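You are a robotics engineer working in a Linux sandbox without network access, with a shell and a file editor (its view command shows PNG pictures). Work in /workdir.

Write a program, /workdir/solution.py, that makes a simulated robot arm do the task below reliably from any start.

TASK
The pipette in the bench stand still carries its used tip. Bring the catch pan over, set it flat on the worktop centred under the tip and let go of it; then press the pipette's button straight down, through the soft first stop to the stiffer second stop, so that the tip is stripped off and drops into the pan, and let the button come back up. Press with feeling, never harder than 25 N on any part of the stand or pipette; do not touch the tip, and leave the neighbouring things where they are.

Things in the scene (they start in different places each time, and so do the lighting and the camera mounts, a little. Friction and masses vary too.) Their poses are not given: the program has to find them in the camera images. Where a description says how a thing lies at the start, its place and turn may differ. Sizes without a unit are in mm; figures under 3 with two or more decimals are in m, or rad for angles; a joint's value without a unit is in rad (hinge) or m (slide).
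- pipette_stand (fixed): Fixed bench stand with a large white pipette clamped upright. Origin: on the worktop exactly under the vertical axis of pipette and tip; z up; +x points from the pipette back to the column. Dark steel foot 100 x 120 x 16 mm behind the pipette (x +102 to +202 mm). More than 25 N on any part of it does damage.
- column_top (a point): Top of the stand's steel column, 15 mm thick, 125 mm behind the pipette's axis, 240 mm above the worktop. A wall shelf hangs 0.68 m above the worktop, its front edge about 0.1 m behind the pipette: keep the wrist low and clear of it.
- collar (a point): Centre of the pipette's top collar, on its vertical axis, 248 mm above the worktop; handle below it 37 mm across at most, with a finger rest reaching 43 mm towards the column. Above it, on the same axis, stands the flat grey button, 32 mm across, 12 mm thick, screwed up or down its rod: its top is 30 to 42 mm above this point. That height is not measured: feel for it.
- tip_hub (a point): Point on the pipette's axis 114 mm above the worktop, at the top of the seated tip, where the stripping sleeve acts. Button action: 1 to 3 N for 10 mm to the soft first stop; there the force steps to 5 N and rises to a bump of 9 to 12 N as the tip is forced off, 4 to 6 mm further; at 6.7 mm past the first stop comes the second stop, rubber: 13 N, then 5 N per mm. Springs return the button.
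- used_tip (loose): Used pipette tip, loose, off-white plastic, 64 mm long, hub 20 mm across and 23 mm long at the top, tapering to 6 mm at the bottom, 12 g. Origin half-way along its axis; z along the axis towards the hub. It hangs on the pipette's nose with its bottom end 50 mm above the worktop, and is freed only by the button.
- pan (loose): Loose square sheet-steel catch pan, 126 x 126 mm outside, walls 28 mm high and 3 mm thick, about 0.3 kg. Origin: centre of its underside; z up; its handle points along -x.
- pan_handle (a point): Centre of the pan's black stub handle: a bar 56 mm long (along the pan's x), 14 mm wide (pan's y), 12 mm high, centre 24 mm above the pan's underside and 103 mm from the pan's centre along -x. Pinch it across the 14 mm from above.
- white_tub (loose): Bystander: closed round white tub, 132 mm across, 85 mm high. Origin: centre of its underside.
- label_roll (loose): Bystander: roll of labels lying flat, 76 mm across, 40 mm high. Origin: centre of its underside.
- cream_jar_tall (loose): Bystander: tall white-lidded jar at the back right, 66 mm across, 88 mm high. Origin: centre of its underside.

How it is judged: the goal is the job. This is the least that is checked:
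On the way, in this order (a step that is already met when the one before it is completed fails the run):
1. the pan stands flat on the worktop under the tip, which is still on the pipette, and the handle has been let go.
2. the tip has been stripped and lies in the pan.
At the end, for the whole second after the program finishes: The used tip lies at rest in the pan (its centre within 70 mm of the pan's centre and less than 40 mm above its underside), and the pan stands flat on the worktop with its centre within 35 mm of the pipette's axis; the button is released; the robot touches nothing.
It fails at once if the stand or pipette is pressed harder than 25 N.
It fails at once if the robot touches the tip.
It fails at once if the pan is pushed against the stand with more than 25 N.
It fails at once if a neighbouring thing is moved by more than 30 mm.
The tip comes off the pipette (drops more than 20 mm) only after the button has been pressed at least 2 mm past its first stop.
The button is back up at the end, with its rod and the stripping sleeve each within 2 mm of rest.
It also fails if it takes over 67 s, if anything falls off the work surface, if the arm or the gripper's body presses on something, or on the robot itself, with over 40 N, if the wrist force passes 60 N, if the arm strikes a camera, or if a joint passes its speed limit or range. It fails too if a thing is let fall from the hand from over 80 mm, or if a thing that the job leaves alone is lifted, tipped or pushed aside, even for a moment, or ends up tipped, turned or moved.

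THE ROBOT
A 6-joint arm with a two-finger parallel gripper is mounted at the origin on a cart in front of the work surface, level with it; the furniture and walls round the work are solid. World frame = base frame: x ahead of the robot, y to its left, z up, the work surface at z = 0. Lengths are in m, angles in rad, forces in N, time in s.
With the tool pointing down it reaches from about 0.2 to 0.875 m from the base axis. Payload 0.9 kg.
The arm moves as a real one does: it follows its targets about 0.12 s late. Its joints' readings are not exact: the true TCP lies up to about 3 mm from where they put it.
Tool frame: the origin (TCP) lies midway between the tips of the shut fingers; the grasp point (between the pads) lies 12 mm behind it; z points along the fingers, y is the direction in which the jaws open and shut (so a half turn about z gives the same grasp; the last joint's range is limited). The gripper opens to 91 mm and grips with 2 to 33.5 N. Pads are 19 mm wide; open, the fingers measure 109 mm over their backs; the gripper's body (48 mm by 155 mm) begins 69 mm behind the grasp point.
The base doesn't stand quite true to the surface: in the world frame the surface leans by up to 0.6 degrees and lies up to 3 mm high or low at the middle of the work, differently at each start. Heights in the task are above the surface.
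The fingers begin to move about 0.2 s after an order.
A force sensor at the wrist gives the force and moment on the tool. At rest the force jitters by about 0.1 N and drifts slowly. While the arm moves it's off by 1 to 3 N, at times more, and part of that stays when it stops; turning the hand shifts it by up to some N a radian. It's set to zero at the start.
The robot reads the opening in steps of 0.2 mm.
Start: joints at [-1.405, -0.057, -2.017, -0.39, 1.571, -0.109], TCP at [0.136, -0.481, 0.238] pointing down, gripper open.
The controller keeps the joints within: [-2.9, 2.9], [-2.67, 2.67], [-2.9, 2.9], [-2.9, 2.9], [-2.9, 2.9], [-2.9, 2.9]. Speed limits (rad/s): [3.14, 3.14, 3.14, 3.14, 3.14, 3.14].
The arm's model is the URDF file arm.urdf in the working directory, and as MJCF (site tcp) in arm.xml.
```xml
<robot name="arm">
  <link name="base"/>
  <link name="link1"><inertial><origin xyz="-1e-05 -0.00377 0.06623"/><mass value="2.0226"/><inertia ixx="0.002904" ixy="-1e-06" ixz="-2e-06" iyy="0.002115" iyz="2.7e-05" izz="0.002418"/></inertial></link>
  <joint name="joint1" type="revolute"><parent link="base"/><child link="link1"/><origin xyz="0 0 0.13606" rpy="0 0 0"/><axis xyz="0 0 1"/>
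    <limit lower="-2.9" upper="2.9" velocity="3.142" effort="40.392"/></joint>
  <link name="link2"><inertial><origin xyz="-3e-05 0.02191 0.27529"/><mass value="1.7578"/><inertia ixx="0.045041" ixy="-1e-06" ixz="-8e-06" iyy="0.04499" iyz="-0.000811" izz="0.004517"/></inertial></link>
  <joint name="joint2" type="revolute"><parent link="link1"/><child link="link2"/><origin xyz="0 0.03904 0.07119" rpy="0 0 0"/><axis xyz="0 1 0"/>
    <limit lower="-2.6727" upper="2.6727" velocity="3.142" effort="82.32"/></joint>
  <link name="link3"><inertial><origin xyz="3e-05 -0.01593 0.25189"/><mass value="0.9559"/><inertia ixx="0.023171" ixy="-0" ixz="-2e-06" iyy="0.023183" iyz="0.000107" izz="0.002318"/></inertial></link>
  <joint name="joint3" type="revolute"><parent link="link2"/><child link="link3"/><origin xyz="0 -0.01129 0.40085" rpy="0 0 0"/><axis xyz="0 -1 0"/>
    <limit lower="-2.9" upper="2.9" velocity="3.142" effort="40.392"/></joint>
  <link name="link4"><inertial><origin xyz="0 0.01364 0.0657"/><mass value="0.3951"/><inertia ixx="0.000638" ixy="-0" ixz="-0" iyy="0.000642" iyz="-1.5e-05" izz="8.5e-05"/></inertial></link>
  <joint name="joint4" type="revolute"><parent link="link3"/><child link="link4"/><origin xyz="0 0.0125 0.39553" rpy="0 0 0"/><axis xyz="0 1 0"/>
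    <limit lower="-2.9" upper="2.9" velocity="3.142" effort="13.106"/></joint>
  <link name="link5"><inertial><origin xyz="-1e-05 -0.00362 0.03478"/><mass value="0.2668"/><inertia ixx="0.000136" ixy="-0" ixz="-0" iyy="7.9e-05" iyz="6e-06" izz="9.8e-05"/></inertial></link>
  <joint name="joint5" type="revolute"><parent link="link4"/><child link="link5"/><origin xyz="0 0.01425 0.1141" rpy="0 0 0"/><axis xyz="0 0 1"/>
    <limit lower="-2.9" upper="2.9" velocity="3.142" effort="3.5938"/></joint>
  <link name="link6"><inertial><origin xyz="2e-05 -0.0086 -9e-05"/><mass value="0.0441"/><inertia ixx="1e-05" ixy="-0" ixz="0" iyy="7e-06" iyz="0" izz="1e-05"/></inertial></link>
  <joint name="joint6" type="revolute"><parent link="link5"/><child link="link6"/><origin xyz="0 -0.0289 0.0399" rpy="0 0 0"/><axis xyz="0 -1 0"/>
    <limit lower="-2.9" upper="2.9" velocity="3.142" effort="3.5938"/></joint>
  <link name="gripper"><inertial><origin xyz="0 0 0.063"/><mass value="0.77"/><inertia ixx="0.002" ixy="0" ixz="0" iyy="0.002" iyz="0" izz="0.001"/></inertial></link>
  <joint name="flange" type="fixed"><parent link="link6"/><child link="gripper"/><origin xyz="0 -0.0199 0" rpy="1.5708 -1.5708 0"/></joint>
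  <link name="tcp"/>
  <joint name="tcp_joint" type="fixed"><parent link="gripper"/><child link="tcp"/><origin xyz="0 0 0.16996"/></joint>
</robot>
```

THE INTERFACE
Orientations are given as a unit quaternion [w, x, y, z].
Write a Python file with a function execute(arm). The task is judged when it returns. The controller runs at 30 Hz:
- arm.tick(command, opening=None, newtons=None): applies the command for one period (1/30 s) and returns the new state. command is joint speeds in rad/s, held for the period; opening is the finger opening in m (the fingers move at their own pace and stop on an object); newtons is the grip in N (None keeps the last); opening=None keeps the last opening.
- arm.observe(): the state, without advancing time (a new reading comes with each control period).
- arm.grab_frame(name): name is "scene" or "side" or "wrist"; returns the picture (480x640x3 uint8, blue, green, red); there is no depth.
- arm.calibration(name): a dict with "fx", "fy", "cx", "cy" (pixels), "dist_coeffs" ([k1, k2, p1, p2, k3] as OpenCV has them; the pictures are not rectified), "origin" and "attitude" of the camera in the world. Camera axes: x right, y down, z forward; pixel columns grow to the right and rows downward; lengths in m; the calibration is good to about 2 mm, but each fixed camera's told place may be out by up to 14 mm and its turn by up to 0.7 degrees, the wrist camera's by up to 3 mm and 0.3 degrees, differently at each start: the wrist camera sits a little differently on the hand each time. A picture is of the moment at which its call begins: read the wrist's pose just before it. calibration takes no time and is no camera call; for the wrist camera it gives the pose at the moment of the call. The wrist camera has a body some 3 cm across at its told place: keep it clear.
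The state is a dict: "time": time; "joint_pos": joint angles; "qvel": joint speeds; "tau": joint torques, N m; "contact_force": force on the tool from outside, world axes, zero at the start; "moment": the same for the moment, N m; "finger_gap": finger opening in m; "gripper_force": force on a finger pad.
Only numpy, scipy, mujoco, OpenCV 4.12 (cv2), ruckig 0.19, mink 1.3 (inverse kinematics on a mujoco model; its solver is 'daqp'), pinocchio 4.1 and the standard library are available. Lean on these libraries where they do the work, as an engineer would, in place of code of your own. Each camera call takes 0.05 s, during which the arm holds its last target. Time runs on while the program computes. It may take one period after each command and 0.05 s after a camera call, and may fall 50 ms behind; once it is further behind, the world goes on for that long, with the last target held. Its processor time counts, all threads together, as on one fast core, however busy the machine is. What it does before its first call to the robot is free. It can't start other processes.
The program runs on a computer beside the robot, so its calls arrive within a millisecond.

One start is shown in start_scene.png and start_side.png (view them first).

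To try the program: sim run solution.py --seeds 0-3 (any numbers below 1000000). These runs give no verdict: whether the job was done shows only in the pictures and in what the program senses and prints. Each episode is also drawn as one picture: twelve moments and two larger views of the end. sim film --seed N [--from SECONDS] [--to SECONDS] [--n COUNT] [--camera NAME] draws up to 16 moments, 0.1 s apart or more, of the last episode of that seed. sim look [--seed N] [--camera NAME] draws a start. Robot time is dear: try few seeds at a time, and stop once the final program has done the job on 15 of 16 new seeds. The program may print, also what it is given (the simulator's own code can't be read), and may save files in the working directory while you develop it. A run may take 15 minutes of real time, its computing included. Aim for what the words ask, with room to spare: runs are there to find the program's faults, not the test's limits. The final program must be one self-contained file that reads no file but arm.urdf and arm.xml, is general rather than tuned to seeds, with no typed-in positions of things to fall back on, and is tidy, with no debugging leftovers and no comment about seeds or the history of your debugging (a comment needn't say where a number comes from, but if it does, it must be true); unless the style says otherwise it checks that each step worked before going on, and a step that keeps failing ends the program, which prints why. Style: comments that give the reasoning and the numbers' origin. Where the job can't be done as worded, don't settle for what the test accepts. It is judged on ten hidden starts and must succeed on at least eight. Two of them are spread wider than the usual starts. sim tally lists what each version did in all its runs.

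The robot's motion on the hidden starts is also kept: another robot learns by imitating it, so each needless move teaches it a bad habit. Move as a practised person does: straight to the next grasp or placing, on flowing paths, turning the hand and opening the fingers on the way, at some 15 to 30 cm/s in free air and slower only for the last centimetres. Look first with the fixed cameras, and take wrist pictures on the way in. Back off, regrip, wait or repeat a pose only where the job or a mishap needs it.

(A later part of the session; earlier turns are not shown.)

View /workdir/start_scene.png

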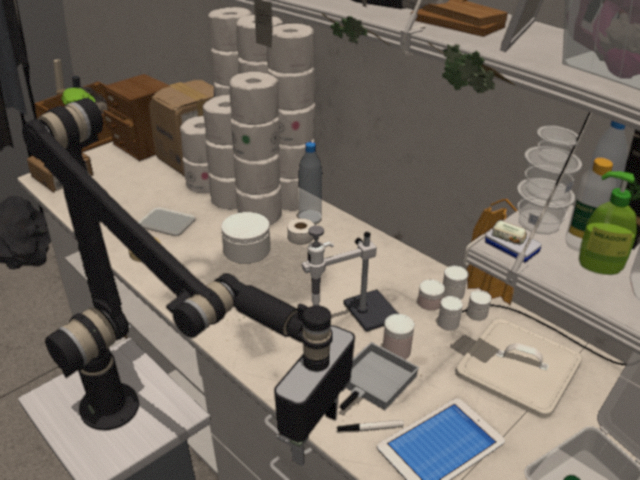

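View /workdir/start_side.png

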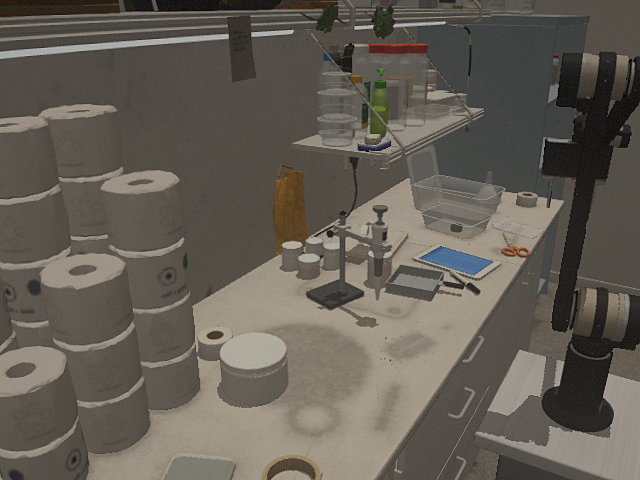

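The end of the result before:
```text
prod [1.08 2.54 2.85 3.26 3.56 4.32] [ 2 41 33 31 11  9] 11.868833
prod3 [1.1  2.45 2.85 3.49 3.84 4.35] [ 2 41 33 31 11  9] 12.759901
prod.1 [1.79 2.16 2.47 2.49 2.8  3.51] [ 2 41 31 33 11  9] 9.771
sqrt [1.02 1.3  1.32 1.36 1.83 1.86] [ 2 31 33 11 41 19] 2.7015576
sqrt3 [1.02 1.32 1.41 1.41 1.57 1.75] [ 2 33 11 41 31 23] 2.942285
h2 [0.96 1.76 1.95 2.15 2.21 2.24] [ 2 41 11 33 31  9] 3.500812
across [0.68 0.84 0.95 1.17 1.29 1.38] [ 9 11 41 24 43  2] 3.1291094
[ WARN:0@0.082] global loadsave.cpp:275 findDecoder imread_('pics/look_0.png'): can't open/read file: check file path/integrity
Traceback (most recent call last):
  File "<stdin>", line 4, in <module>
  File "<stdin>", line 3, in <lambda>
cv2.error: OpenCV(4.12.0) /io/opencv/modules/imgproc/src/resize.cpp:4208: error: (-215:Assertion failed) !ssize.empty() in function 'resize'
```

```bash
cd /workdir; ls pics | head -80 | tr '\n' ' '; sim look --seed 7; sim look --seed 0
```

```text
film_25_1.png look_1.png look_10.png look_11.png look_12.png look_13.png look_14.png look_15.png look_16.png look_17.png look_18.png look_19.png look_2.png look_20.png look_21.png look_22.png look_23.png look_24.png look_25.png look_26.png look_27.png look_28.png look_29.png look_3.png look_30.png look_31.png look_32.png look_33.png look_34.png look_35.png look_36.png look_37.png look_38.png look_39.png look_4.png look_40.png look_41.png look_42.png look_43.png look_44.png look_45.png look_46.png look_47.png look_48.png look_49.png look_5.png look_50.png look_51.png look_52.png look_53.png look_54.png look_55.png look_56.png look_57.png look_58.png look_59.png look_6.png look_60.png look_61.png look_62.png look_7.png look_8.png look_9.png m_scene0.png m_scene1.png m_side0.png m_side1.png w.png z.png picture: /workdir/pics/look_63.png
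picture: /workdir/pics/look_64.png
```

```bash
cd /workdir; python - <<'E'
import pickle,glob,cv2,numpy as np
D=[pickle.load(open(f,'rb')) for f in sorted(glob.glob('data/p0_*'))]
sm=lambda im:cv2.resize(im,(160,120),interpolation=cv2.INTER_AREA).astype(float)
L={s:sm(cv2.imread(f'pics/look_{i+7}.png')) for i,s in enumerate([*range(24),*range(100,132)])}
M=[min(L,key=lambda s:np.abs(L[s]-sm(d['scene'][1])).mean()) for d in D];print(dict(enumerate(M)));pickle.dump(M,open('data/seeds.pkl','wb'))

s=open('solution.py').read()
def rep(a,b):
    global s
    assert s.count(a)==1,(a,s.count(a)); s=s.replace(a,b)
def between(a,b,new):
    global s
    i=s.index(a);j=s.index(b,i) if b else len(s); s=s[:i]+new+s[j:]
rep("import os\n\n","")
rep("from scipy.spatial","from scipy.optimize import differential_evolution\nfrom scipy.spatial")
rep("SLIDE_HEIGHT = .011                  # half the 22 mm between the pan's rim and the tip's end",
"""# There are 22 mm between the standing pan's rim and the tip's end. The pan is carried a little over
# half of that, because its far edge sags in the fingers (by 5 mm when measured).
SLIDE_HEIGHT = .012
MOST_OFF_CENTRE = .025               # to make room for a neighbour; leaves 10 mm of the 35 for errors""")
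rep("PRESS_FORCE = 16.5 ","PRESS_FORCE = 16.  ")
between("def pan_edges","def foot_edges",'''def wall_edges(eye, k):
    return np.vstack([rectangle(0, .0615, .0615, .028, 0, 6 * k),                   # rim
                      rectangle(0, .063, .063, 0., 0, 5 * k, eye, near=True),       # foot of the near walls
                      rectangle(0, .060, .060, .003, 0, 4 * k, eye, near=False)])   # floor at the far walls


def pan_edges(eye, k):
    return np.vstack([wall_edges(eye, k), handle_edges(eye, k)])


def walls_along(axis):
    def edges(eye, k):
        rows = wall_edges(eye, k)
        return rows[rows[:, 3 + axis] != 0]
    return edges


''')
between("    def find(self","    def refine(",'''    def find(self, views, thing, model, score, disagreement):
        """Search the whole worktop in the fixed views, which may differ by `disagreement`.
        `score(sweep)` makes one view's score from whichever sweeps tell this thing from the rest."""
        cell, joint = .003, 0.
        width = 2 * round(disagreement / (4 * cell)) + 1
        for view in views:
            def sweep(part, contrast=.03):
                return np.maximum(self.sweep(view, part, BENCH_LO, BENCH_HI, YAWS, cell, contrast), 0)
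            joint += maximum_filter(score(sweep), (3, width, width))
        k, i, j = np.unravel_index(joint.argmax(), joint.shape)
        self.restart(thing, np.append(BENCH_LO + 2 * cell * np.array([i, j]), YAWS[k]))
        if not self.refine(views, thing, model, disagreement / 2 + 2 * cell):
            raise Failed(f"the {thing} is not to be seen on the worktop")

    def find_stand(self, views):
        # Uncorrected, each camera may misplace a thing by 14 mm and 0.7 degrees, seen at a slant.
        self.find(views, "stand", stand_edges, lambda sweep: sweep(stand_edges), .075)

    def find_pan(self, views):
        # A product, so that parallel lines alone score nothing. The black handle has more contrast
        # than a shadow has; 0.1 is added to its score because it may be hidden.
        self.find(views, "pan", pan_edges, lambda sweep: (
            sweep(walls_along(0)) * sweep(walls_along(1)) * (sweep(handle_edges, .15) + .1)), .024)

    def loosen(self, name, spreads):
        """Allow for errors that the filter does not model, so that the next picture counts for more."""
        i = self.index[name]
        self.cov[i, i] += np.square(spreads)

''')
between("    def refine(","    def bystanders",'''    def refine(self, views, thing, model, reach, turn=.15, cell=.002):
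        """Update a thing from the views that show it within `reach` of where it is believed to be."""
        turns = np.arange(-turn, turn + .01, .05)
        sightings = [(view, *self.search_near(view, model, self[thing], reach, turns, cell)) for view in views]
        sightings = [s for s in sightings if s[2] > CLUTTER]
        for view, pose, _ in sorted(sightings, key=lambda s: -s[2]):
            self.fit(view, thing, model, pose)
        return bool(sightings)

''')
rep("reach, turns, cell=.002):","reach, turns, cell):")
between("    def bystanders","# --------------------------------------------------------------------------------------- the robot",'''    def bystanders(self, views):
        """The neighbours that can be made out, as upright cylinders: x, y, radius, bottom, top."""
        cell, found = .003, []
        for name, (radius, height) in BYSTANDERS.items():
            joint = sum(maximum_filter(self.sweep(view, bystander_edges(name), BENCH_LO, BENCH_HI, [0.], cell)[0], 2)
                        for view in views)
            peak = np.array(np.unravel_index(joint.argmax(), joint.shape))
            self.dbg = getattr(self, 'dbg', []) + [joint.max()]
            if joint.max() > 2 * CLUTTER:
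                found.append([*(BENCH_LO + 2 * cell * (peak - .5)), radius, 0., height])
        return np.reshape(found, (-1, 5))

    def region(self, view, thing, points):
        """Mask of the pixels inside the convex body with these corners, given in the thing's frame."""
        hull = cv2.convexHull(np.round(self.project(view, thing, points, self.x)).astype(np.int32))
        return cv2.fillConvexPoly(np.zeros(view.shade.shape, np.uint8), hull, 1) > 0


def change(before, after):
    """Rise in log brightness between two views from one fixed camera, with the pixel noise smoothed."""
    return np.nan_to_num(cv2.GaussianBlur(after.shade - before.shade, (5, 5), 1.))


''')
between("class Robot:",None,open('/dev/stdin').read() if False else "@@REST@@")
open('dev/head.py','w').write(s.replace("@@REST@@",""))
E
cat > dev/rest.py <<'E'
class Robot:
    """Drives the hand through poses (x, y, z of the TCP, yaw, lean)."""
    START = np.array([-1.405, -.057, -2.017, -.39, 1.571, -.109])
    ACCELERATION, JERK = .6, 3.
    METRES_PER_UNIT = np.array([1., 1., 1., .15, .15])  # a turn counts as the swing of the pan's far rim
    JOINT_SPEED = 2.6                                   # rad/s, under the limit of 3.14
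    BUMP = 15.                                          # N; in free air the sensor shows up to about 6

    def __init__(self, model, arm):
        self.body = mink.Configuration(model)
        self.task = mink.FrameTask("tcp", "site", position_cost=1., orientation_cost=.3)
        self.limits = [mink.ConfigurationLimit(model)]
        self.arm, self.state = arm, arm.observe()
        # Speeds add up in the controller's target, so that is what is tracked here. It begins at the
        # stated start, which the readings miss by the arm's sag of some 3 mm.
        reading = np.array(self.state["joint_pos"])
        self.joints = self.START if np.abs(reading - self.START).max() < .01 else reading
        place, axes = self.tcp(self.joints)
        self.pose = np.r_[place, np.arctan2(axes[1, 0], axes[0, 0]), np.arcsin(axes[2, 0])]
        self.opening = None

    def tcp(self, joints):
        self.body.update(np.asarray(joints))
        return self.body.data.site("tcp").xpos.copy(), self.body.data.site("tcp").xmat.reshape(3, 3).copy()

    def force(self):
        return np.array(self.state["contact_force"])

    def step(self, pose):
        """One control period towards `pose`, with the fingers ordered to `self.opening`."""
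        self.body.update(self.joints)
        self.task.set_target(mink.SE3.from_rotation_and_translation(
            mink.SO3.from_matrix(hand_axes(*pose[3:])), pose[:3]))
        for _ in range(2):
            self.body.integrate_inplace(mink.solve_ik(self.body, [self.task], 1., "daqp", 1e-6, limits=self.limits), 1.)
        speeds = (self.body.q - self.joints) / DT
        speeds /= max(1., np.abs(speeds).max() / self.JOINT_SPEED)
        self.state = self.arm.tick(speeds, self.opening, GRIP)
        self.joints, self.pose = self.joints + speeds * DT, np.array(pose)

    def creep(self, velocity):
        self.step(self.pose + np.r_[velocity, 0., 0.] * DT)

    def hold(self, seconds, until=lambda: False):
        for _ in range(round(seconds / DT)):
            self.step(self.pose)
            if until():
                break

    def look(self, name):
        """Take a picture and blank out the robot in it."""
        self.state = self.arm.observe()
        view = View(name, self.arm.calibration(name), self.arm.grab_frame(name))
        place, axes = self.tcp(self.state["joint_pos"])
        half_gap = self.state["finger_gap"] / 2
        finger = np.vstack([corners([-.012, half_gap - .003, .003], [.012, half_gap + .010, .003]),
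                            corners([-.014, half_gap - .003, -.08], [.014, half_gap + .030, -.08])])
        for side in (1, -1):
            view.hide(place + (finger * [1, side, 1]) @ axes.T)
        if name == "wrist":
            view.shade[415:] = np.nan  # the gripper's body fills the foot of the picture
            return view
        view.hide(place + corners([-.03, -.085, -.18], [.03, .085, -.075]) @ axes.T)
        ball = .04 * np.vstack([np.eye(3), -np.eye(3), corners([-.58] * 3, [.58] * 3)])
        joints = self.body.data.xpos
        for a, b in zip(joints[2:-1], joints[3:]):
            view.hide(np.vstack([a + ball, b + ball]))
        return view

    def look_fixed(self):
        return [self.look(name) for name in FIXED_CAMERAS]

    def follow(self, path, speed=.28, end_speed=0., look_at=None, on_picture=None, shut_above=np.inf):
        """Run along a path of poses. When `look_at` metres of it are left, a wrist picture goes to
        `on_picture`, which returns a better end pose; the rest of the path bends to meet it.
        The fingers shut on the way once the hand is higher than `shut_above`."""
        run = np.r_[0, np.cumsum(np.linalg.norm(np.diff(path, axis=0) * self.METRES_PER_UNIT, axis=1))]
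        order, timing = ruckig.InputParameter(1), ruckig.Trajectory(1)
        order.current_position, order.target_position, order.target_velocity = [0.], [run[-1]], [end_speed]
        order.max_velocity, order.max_acceleration, order.max_jerk = [speed], [self.ACCELERATION], [self.JERK]
        ruckig.Ruckig(1).calculate(order, timing)
        force_limit = max(self.BUMP, np.linalg.norm(self.force()) + 8.)
        t, catch_up, bend, bend_from = 0., 0., np.zeros(5), 0.
        while t < timing.duration:
            picture_due = look_at is not None and run[-1] - timing.at_time(t + DT)[0][0] < look_at
            # The target stands still during the 0.05 s of a picture: half of that is made up in the
            # period before it and half in the one after, so that the lagging arm keeps its pace.
            t, catch_up = t + DT + catch_up + .025 * picture_due, .025 * picture_due
            s = timing.at_time(min(t, timing.duration))[0][0]
            share = smoothstep((s - bend_from) / (.8 * (run[-1] - bend_from)))
            if self.pose[2] > shut_above:
                self.opening = 0.
            self.step(np.array([np.interp(s, run, column) for column in path.T]) + share * bend)
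            if np.linalg.norm(self.force()) > force_limit:
                raise Failed("the hand ran into something")
            if picture_due:
                look_at, bend, bend_from = None, on_picture(self.look("wrist")) - path[-1], s

    def rise(self, height):
        self.follow(curve(self.pose, self.pose + raised(height)))


# ---------------------------------------------------------------------------------------- planning

# The pan and the hand that holds it, as boxes in the pan's frame: centre x, y; half x, y; bottom, top.
# The hand's boxes enclose the stated sizes at the lean of 22 degrees.
CARRIED = np.array([[0., 0., .063, .063, 0., .028],          # pan
                    [-.105, 0., .042, .035, .008, .090],     # handle and fingers, opened to let go
                    [-.150, 0., .046, .078, .078, .230],     # gripper's body
                    [-.076, .015, .018, .018, .162, .198]], np.float32)  # wrist camera

# The stand as upright cylinders in its own frame: x, y, radius, bottom, top. The clamp's sizes were
# measured in pictures. The foot is a fence of points along its outline.
STAND = np.array([[0., 0., .010, .050, .114], [0., 0., .019, .114, .290],       # tip, pipette
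                  [-.025, 0., .012, .185, .205], [.045, 0., .025, .185, .245],  # clamp's lug, finger rest
                  [.085, 0., .020, .185, .205], [.125, 0., .008, 0., .240]]     # clamp's arm, column
                 + [[.102, y, 0., 0., .016] for y in (-.03, 0., .03)]
                 + [[x, y, 0., 0., .016] for x in (.102, .135, .168, .202) for y in (-.06, .06)])

# Points on the hand in the tool frame: finger tips, finger roots, outline of the body, camera.
HAND = np.array([[0., y, z] for y in (-.035, .035) for z in (0., -.04)]
                + [[x, y, z] for x in (-.024, .024) for y in np.linspace(-.078, .078, 7) for z in (-.081, -.13)]
                + [[.096, -.015, -.135]])

TIGHT, ROOMY = .008, .022  # gaps: the least that covers the errors of seeing, and a comfortable one


def stand_cylinders(stand):
    return np.column_stack([STAND[:, :2] @ rot_z(stand[2])[:2, :2].T + stand[:2], STAND[:, 2:]])


def plan_reach(start, goal, stand):
    """Path of the empty hand to the handle. It ends with a straight drop, from which the wrist camera
    sees the whole pan; it swings higher, or nearer the base, only if the pipette is in the way."""
    above = goal + raised(.23)
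    cylinders = stand_cylinders(stand)

    def path_via(height, pull_in):
        via = (start + above) / 2
        via[:2] *= 1 - pull_in / np.linalg.norm(via[:2])
        via[2] = height
        via[4] = start[4]  # leaning late keeps the wrist away from the base
        return curve(start, via, above, goal + raised(.12), goal)

    def room(path):
        points = np.vstack([pose[:3] + HAND @ hand_axes(*pose[3:]).T for pose in path[10::5]])
        beside = np.linalg.norm(points[:, None, :2] - cylinders[:, :2], axis=-1) - cylinders[:, 2]
        return np.maximum(beside, points[:, 2:] - cylinders[:, 4]).min()

    paths = [path_via(*via) for via in ((.27, 0.), (.27, .05), (.36, 0.), (.36, .05), (.42, .08))]
    return max(paths, key=lambda path: min(room(path), .045))  # ample for the fixed cameras' errors


def clearance(pan_poses, cylinders):
    """Least gap between the carried boxes and the cylinders, for pan poses (x, y, z, yaw). A vertical
    gap counts double, because heights are known better than places."""
    x, y, z, yaw = np.moveaxis(pan_poses.astype(np.float32), -1, 0)[..., None]
    cx, cy, radius, bottom, top = cylinders.astype(np.float32).T
    ahead = (cx - x) * np.cos(yaw) + (cy - y) * np.sin(yaw)
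    left = (cy - y) * np.cos(yaw) - (cx - x) * np.sin(yaw)
    gaps = []
    for bx, by, half_x, half_y, low, high in CARRIED:
        dx, dy = np.abs(ahead - bx) - half_x, np.abs(left - by) - half_y
        beside = (np.sqrt(np.maximum(dx, 0) ** 2 + np.maximum(dy, 0) ** 2)
                  + np.minimum(np.maximum(dx, dy), 0) - radius)
        gaps.append(np.maximum(beside, 2 * np.maximum(z + low - top, bottom - z - high)))
    return np.min(gaps, 0).min(-1)


def cramp(pan_poses):
    """How much nearer than 0.15 m the wrist's first joint comes to the base's axis; at 0.09 m the
    elbow is folded to its limit. From the arm's model at the lean of 22 degrees: the wrist's centre is
    0.18 m behind the pan's, and that joint another 0.145 m towards the base."""
    heading = np.stack([np.cos(pan_poses[..., 3]), np.sin(pan_poses[..., 3])], -1)
    return np.maximum(.15 - (np.linalg.norm(pan_poses[..., :2] - .18 * heading, axis=-1) - .145), 0)


def resting_place(axis, cylinders):
    """The pipette's axis, or the nearest place to it where the pan fits between the neighbours."""
    radius, direction, yaw = (a.ravel() for a in np.meshgrid(
        np.linspace(0, MOST_OFF_CENTRE, 11), np.arange(24) * np.pi / 12, YAWS[2:-2], indexing="ij"))
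    poses = np.column_stack([axis[0] + radius * np.cos(direction), axis[1] + radius * np.sin(direction), 0 * yaw, yaw])
    gaps = np.where(cramp(poses) < .04, clearance(poses, cylinders), -1.)
    if gaps.max() < 0:
        raise Failed("a neighbour stands where the pan must go, and it may not be moved")
    return poses[np.minimum(gaps, TIGHT).argmax(), :2]  # the first of equals is the nearest


def carry_curves(start, end, axis, shapes, n):
    """Pan poses (x, y, z, yaw) from `start` (x, y, yaw) to `end` (x, y): straight up at first, along a
    cubic curve, and low under the tip. A row of `shapes` holds the shifts of the curve's two inner
    control points, the turn and the height."""
    s = smoothstep(np.linspace(0, 1, n))[:, None]
    xy = (start[:2] + s * (end - start[:2])
          + 3 * s * (1 - s) * ((1 - s) * shapes[:, None, 0:2] + s * shapes[:, None, 2:4]))
    turn, height = shapes[:, 4:5], shapes[:, 5:6]
    gone, to_axis, to_go = (np.linalg.norm(xy - point, axis=-1) for point in (start[:2], axis, end))
    # The tip's hub comes over the pan's corner at 0.10 m from its centre: be low before that.
    z = SLIDE_HEIGHT + (height - SLIDE_HEIGHT) * smoothstep((to_axis - .115) / (.04 + .5 * height))
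    z *= np.tanh(gone / (.015 + .2 * height)) ** .4
    z *= 1 - .4 * np.exp(-to_go / .005)  # begin to sink; the rest of the way down is made by feel
    return np.dstack([xy, z, start[2] + smoothstep(s.T / .9) * turn])


def plan_carry(pan, end, axis, cylinders):
    """The shortest, least turning carry that leaves room round everything and suits the arm."""
    def cost(shapes):
        shapes = shapes.T
        paths = carry_curves(pan, end, axis, shapes, 30)
        gaps = clearance(paths, cylinders)
        # The pan may start closer to a neighbour than it should ever come again.
        allowed = np.minimum(TIGHT, gaps[:, :1] + .3 * np.linalg.norm(paths[..., :2] - pan[:2], axis=-1))
        off_radial = np.abs(paths[:, -1, 3] - np.arctan2(axis[1], axis[0]))
        # In metres of detour: the weights put safety first, then room, then the arm's posture.
        return (np.linalg.norm(np.diff(paths, axis=1) * Robot.METRES_PER_UNIT[:4], axis=-1).sum(1)
                + .05 * np.abs(shapes[:, 4]) + .1 * np.linalg.norm(shapes[:, :4], axis=1)
                + .5 * np.maximum(off_radial - 1., 0) + 3. * cramp(paths).max(1)
                + 2000. * np.mean(np.maximum(ROOMY - gaps, 0) ** 2, 1)
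                + 50. * np.maximum(allowed - gaps, 0).max(1))

    bounds = [(-.3, .1), (-.2, .2)] * 2 + [(-1.4, 1.4), (.025, .11)]  # detours go round the robot's side
    best = differential_evolution(cost, bounds, x0=[0., 0., 0., 0., 0., .025], popsize=10, maxiter=60, tol=.002,
                                  vectorized=True, updating="deferred", polish=False, seed=0)
    path = carry_curves(pan, end, axis, best.x[None], 200)[0]
    gaps = clearance(path, cylinders)
    return path if gaps.min() > min(gaps[0], 0.) - .002 else None


# ------------------------------------------------------------------------------------------ the job

class Job:
    def __init__(self, robot):
        self.robot, self.scene = robot, Scene()
        self.views = []           # the pictures in which the neighbours are looked for
        self.spot = None          # where the pan is to stand, from the pipette's axis
        self.button_seen = False

    def hand_on_handle(self, x, y, z, yaw):
        """The hand's pose for holding the pan at this pose in the bench frame."""
        grasp = self.scene.to_world(np.array([x, y, z]) + rot_z(yaw) @ GRASP)
        return np.r_[grasp + PAD_DEPTH * hand_axes(yaw, LEAN)[:, 2], yaw, LEAN]

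    def grasp_pose(self):
        x, y, yaw = self.scene["pan"]
        return self.hand_on_handle(x, y, 0., yaw)

    def on_axis(self, height):
        """The upright hand's pose on the pipette's axis, turned as it is now."""
        return np.r_[self.scene.to_world(np.append(self.scene["stand"][:2], height)), self.robot.pose[3], 0.]

    def obstacles(self):
        return np.vstack([stand_cylinders(self.scene["stand"]), self.scene.bystanders(self.views)])

    def survey(self):
        self.views = self.robot.look_fixed()
        self.scene.find_stand(self.views)
        self.scene.find_pan(self.views)
        resting_place(self.scene["stand"][:2], self.obstacles())  # if there is none, stop before moving

    def reach_for_pan(self):
        """Bring the open fingers round the handle; stop short of it if the wrist camera sees no pan."""
        robot, scene = self.robot, self.scene
        seen = False

        def on_picture(view):
            nonlocal seen
            seen = scene.refine([view], "pan", pan_edges, .04, turn=.1)
            self.views.append(view)
            return self.grasp_pose() + raised(0. if seen else .1)

        robot.opening = OPENING
        robot.follow(plan_reach(robot.pose, self.grasp_pose(), scene["stand"]), look_at=.13, on_picture=on_picture)
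        return seen

    def has_handle(self):
        state = self.robot.state
        return state["gripper_force"] > GRIP / 2 and abs(state["finger_gap"] - HANDLE_WIDTH) < .003

    def let_go(self):
        robot = self.robot
        robot.opening = OPENING
        robot.hold(1., lambda: robot.state["finger_gap"] > HANDLE_WIDTH + .008)
        if robot.state["finger_gap"] < HANDLE_WIDTH + .008:
            raise Failed("the fingers do not open")

    def carry_pan(self):
        """Pinch the handle, carry the pan under the tip, set it down and let go."""
        robot, scene = self.robot, self.scene
        robot.opening = 0.
        robot.hold(DT)
        # The fingers take 0.45 s to shut, which is time enough to plan.
        axis, cylinders = scene["stand"][:2], self.obstacles()
        end = resting_place(axis, cylinders)
        path = plan_carry(scene["pan"], end, axis, cylinders)
        if path is None:
            self.let_go()
            robot.rise(.1)
            raise Failed("there is no way to the pipette that leaves the neighbours alone")
        self.spot = end - axis
        robot.hold(1., lambda: robot.state["gripper_force"] > .9 * GRIP)
        done = self.has_handle()
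        if done:
            robot.follow(np.array([self.hand_on_handle(*pose) for pose in path]), speed=.22)
            done = self.set_down() and self.has_handle()
            scene.restart("pan", path[-1, [0, 1, 3]])
        self.let_go()
        return done

    def set_down(self):
        """Sink until the worktop takes twice the pan's 3 N of weight: only then is it flat, for its
        sagging far edge touches first."""
        robot = self.robot
        carried, lowest = robot.force()[2], robot.pose[2] - .022
        while robot.pose[2] > lowest:
            robot.creep([0., 0., -.018])
            if robot.force()[2] - carried > 6.:
                return True
        return False

    def sight_button(self, view):
        """Correct the stand's place from above. The fingers and this camera share the joints' errors,
        so it must outweigh whatever was believed before."""
        self.scene.loosen("stand", [.005, .005, .01])
        self.scene.loosen("wrist", [.0007] * 3 + [.0015] * 3)
        self.button_seen = self.scene.refine([view], "stand", stand_top_edges, .016, turn=0., cell=.001)

    def rise_to_button(self):
        """Go from the handle to just above the button, checking on the way that the pan stands right."""
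        robot, scene = self.robot, self.scene
        start, goal, placed = robot.pose, self.on_axis(READY_HEIGHT), False

        def on_picture(view):
            nonlocal placed
            self.sight_button(view)
            placed = (scene.refine([view], "pan", pan_edges, .04, turn=.1)
                      and np.linalg.norm(scene["pan"][:2] - scene["stand"][:2] - self.spot) < .012)
            return self.on_axis(READY_HEIGHT if placed and self.button_seen else CLEAR_HEIGHT)

        def over_handle(height, lean):
            return np.r_[start[:2], height, start[3], lean]

        # The hand comes upright only once its camera is above the pipette, at a TCP height of 0.15 m.
        robot.follow(curve(start, start + raised(.12), over_handle(.26, LEAN / 2), over_handle(.345, 0.),
                           goal + raised(.05), goal),
                     end_speed=PRESS_SPEED, look_at=.07, on_picture=on_picture, shut_above=.08)
        return placed

    def place_pan(self):
        for _ in range(TRIES):
            if not self.reach_for_pan():
                trouble = "the wrist camera does not find the pan"
            elif not self.carry_pan():
                trouble = "the fingers do not hold the pan's handle"
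                self.robot.rise(.1)
            elif not self.rise_to_button():
                trouble = "the pan does not stand under the tip"
            else:
                return
            print(f"Trouble: {trouble}.")
            self.views = self.robot.look_fixed()
            self.scene.find_pan(self.views)
        raise Failed(trouble)

    def aim_again(self):
        """Draw back to where the wrist camera sees the button past the fingers, and come in again."""
        robot = self.robot
        back = self.on_axis(.345) - np.r_[.06 * rot_z(robot.pose[3])[:, 0], 0., 0.]
        robot.follow(curve(robot.pose, self.on_axis(.345), back))
        self.sight_button(robot.look("wrist"))
        if self.button_seen:
            robot.follow(curve(back, self.on_axis(.345), self.on_axis(READY_HEIGHT)), end_speed=PRESS_SPEED)

    def press(self):
        """Push the button down to its second stop and let it up again. Returns whether that stop was
        felt, and the fixed cameras' pictures from before the tip could drop."""
        robot = self.robot
        before, readings = [], []
        for name in FIXED_CAMERAS:  # the first 4 mm: still in free air or on the softest part of the spring
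            for _ in range(3):
                robot.creep([0., 0., -PRESS_SPEED])
                readings.append(robot.force())
            before.append(robot.look(name))
        zero = np.median(readings, axis=0)
        # The second stop lies 16.7 mm under the button's top, at 0.261 to 0.273; the heights here may
        # be some 8 mm out. The collar, at 0.248, is just beyond.
        lowest, highest = self.on_axis(.251)[2], self.on_axis(.281)[2]
        felt = False
        for _ in range(round(8. / DT)):
            force, height = robot.force() - zero, robot.tcp(robot.state["joint_pos"])[0][2]
            felt = force[2] > PRESS_FORCE and height < highest
            if force[2] > PRESS_FORCE or np.linalg.norm(force) > 20. or height < lowest:
                break
            # Slower as the force rises, so that the arm's lag adds only a newton or two. The loaded arm
            # also flexes sideways; giving way to the side force keeps the push straight.
            down = np.clip(.0012 * (PRESS_FORCE + 3. - force[2]), .003, PRESS_SPEED)
            aside = .0008 * (force[:2] - np.clip(force[:2], -1., 1.))
            robot.creep([*aside, -down])
        robot.follow(curve(robot.pose, np.r_[robot.pose[:2], self.on_axis(CLEAR_HEIGHT)[2:]]), speed=.1)
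        return felt, before

    def tip_regions(self, view):
        """Masks of where the tip hangs and of the pan's inside."""
        hanging = np.vstack([ring(.052, .003, 0, 8), ring(.091, .010, 0, 8), ring(.110, .010, 0, 8)])[:, :3]
        return (self.scene.region(view, "stand", hanging),
                self.scene.region(view, "pan", corners([-.06, -.06, .003], [.06, .06, .028])))

    def watch_tip(self, before):
        """Wait until nothing moves in the pan. Returns whether the tip has left the pipette and whether
        it shows in the pan; either camera may say so, as the pan's near wall can hide it from one."""
        hanging, inside = zip(*map(self.tip_regions, before))
        now = self.robot.look_fixed()
        for _ in range(20):
            self.robot.hold(.2)
            last, now = now, self.robot.look_fixed()
            moving = [(np.abs(change(a, b))[mask] > .1).sum() for a, b, mask in zip(last, now, inside)]
            if max(moving) < 4:
                break
        changes = [change(a, b) for a, b in zip(before, now)]
        gone = [(np.abs(c[mask]) > .08).mean() for c, mask in zip(changes, hanging)]
        # The tip is lighter than the steel; seen from the side it covers over 100 pixels.
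        in_pan = [(c[mask & ~tip] > .15).sum() for c, mask, tip in zip(changes, inside, hanging)]
        return max(gone) > .3, max(in_pan) > 20

    def strip_tip(self):
        for attempt in range(TRIES):
            if attempt or not self.button_seen:
                self.aim_again()
            if self.button_seen:
                felt, before = self.press()
                gone, in_pan = self.watch_tip(before)
                if gone and not in_pan:
                    raise Failed("the tip is off the pipette but is not to be seen in the pan")
                if gone:
                    return
                trouble = "the tip stays on at the second stop" if felt else "the second stop was not felt"
            else:
                trouble = "the wrist camera does not find the button"
            print(f"Trouble: {trouble}.")
        raise Failed(trouble)

    def run(self):
        self.survey()
        self.place_pan()
        self.strip_tip()
        off_centre = np.linalg.norm(self.scene["pan"][:2] - self.scene["stand"][:2])
        print(f"Done: the tip lies in the pan, which stands {1000 * off_centre:.0f} mm from the pipette's axis"
              + (" (set aside on purpose, to spare a neighbour)." if self.spot.any() else "."))


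def execute(arm):
    try:
        Job(Robot(mujoco.MjModel.from_xml_path("arm.xml"), arm)).run()
    except Failed as reason:
        print(f"Stopped: {reason}.")
E
cat dev/head.py dev/rest.py > solution.py
python - <<'E'
s=open('solution.py').read()
s=s.replace('''def curve(*controls):''','''def raised(height):
    return np.array([0., 0., height, 0., 0.])


def curve(*controls):''')
s=s.replace('''PRESS_FORCE = 16.''','''READY_HEIGHT = .297                  # where feeling begins: 7 mm above the highest button
CLEAR_HEIGHT = .310                  # where the fingers are surely off it
PRESS_SPEED = .022                   # m/s while the button is soft
PRESS_FORCE = 16.''',1)
open('solution.py','w').write(s)
t=open('dev/t4.py').read()
t=t.replace("r=Robot(model);r.connect(A(d));j=Job(r);t=time.process_time();j.survey();sc=j.scene","r=Robot(model,A(d));j=Job(r);t=time.process_time();sc=j.scene\n    try:j.survey()\n    except Failed as e:print(SE[i],e);continue\n    sc=j.scene")
a=t.index("    M=sc.joint");
t=t[:a].replace("tiles={'side':[],'scene':[]}","SE=pickle.load(open('data/seeds.pkl','rb'));tiles=[]")+'''    cyl=j.obstacles();ax=sc['stand'][:2];end=resting_place(ax,cyl);path=plan_carry(sc['pan'],end,ax,cyl);t2=time.process_time()
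    reach=plan_reach(r.pose,j.grasp_pose(),sc['stand']);t3=time.process_time()
    if path is None:print(SE[i],'NO PATH');continue
    g=clearance(path,cyl)
    print(f"{SE[i]:3d}",sc['pan'],sc['stand'],np.array(sc.dbg[:3]).round(2),f'off {np.linalg.norm(end-ax):.3f} gap {g[0]:.3f} {g[40:].min():.3f} {g[-1]:.3f} cramp {cramp(path).max():.3f} turn {path[-1,3]-path[0,3]:.2f} h {path[:,2].max():.3f} reach z {reach[:,2].max():.2f} t {t1-t:.2f} {t2-t1:.2f} {t3-t2:.2f}')
    im=np.full((280,240,3),255,np.uint8);P=lambda p:np.c_[120-(p[:,1])*270,250-(p[:,0]-.1)*270].astype(np.int32)
    for c in cyl:cv2.circle(im,tuple(P(c[None])[0]),int(c[2]*270),(0,0,0))
    for p in path[[0,60,100,140,199]]:
        for b in CARRIED[:2]:cv2.polylines(im,[P((b[:2]+b[2:4]*np.array([[1,1],[1,-1],[-1,-1],[-1,1]]))@rot_z(p[3])[:2,:2].T+p[:2])],True,(200,150,0))
    cv2.polylines(im,[P(path)],False,(0,0,255));cv2.polylines(im,[P(reach)],False,(0,160,0))
    tiles.append(cv2.putText(im,str(SE[i]),(5,20),0,.6,(0,0,255),1)[:250])
tiles+=[tiles[0]*0]*(-len(tiles)%8)
cv2.imwrite('pics/z.png',np.vstack([np.hstack(tiles[i:i+8]) for i in range(0,len(tiles),8)]))
'''
open('dev/t4.py','w').write(t)
E
OPENBLAS_NUM_THREADS=1 python dev/t4.py
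```

View /workdir/pics/z.png

```text
{0: 1, 1: 0, 2: 2, 3: 3, 4: 5, 5: 4, 6: 6, 7: 8, 8: 7, 9: 9, 10: 10, 11: 11, 12: 12, 13: 13, 14: 14, 15: 15, 16: 17, 17: 16, 18: 18, 19: 19, 20: 20, 21: 21, 22: 22, 23: 23, 24: 102, 25: 101, 26: 100, 27: 103, 28: 104, 29: 107, 30: 105, 31: 106, 32: 108, 33: 110, 34: 109, 35: 111, 36: 112, 37: 113, 38: 114, 39: 115, 40: 116, 41: 117, 42: 119, 43: 118, 44: 121, 45: 120, 46: 122, 47: 123, 48: 124, 49: 125, 50: 126, 51: 127, 52: 129, 53: 128, 54: 131, 55: 130}
Traceback (most recent call last):
  File "/workdir/dev/t4.py", line 18, in <module>
    cyl=j.obstacles();ax=sc['stand'][:2];end=resting_place(ax,cyl);path=plan_carry(sc['pan'],end,ax,cyl);t2=time.process_time()
                                                                        ~~~~~~~~~~^^^^^^^^^^^^^^^^^^^^^^
  File "/workdir/solution.py", line 653, in plan_carry
    best = differential_evolution(cost, bounds, x0=[0., 0., 0., 0., 0., .025], popsize=10, maxiter=60, tol=.002,
ValueError: Some entries in x0 lay outside the specified bounds
```

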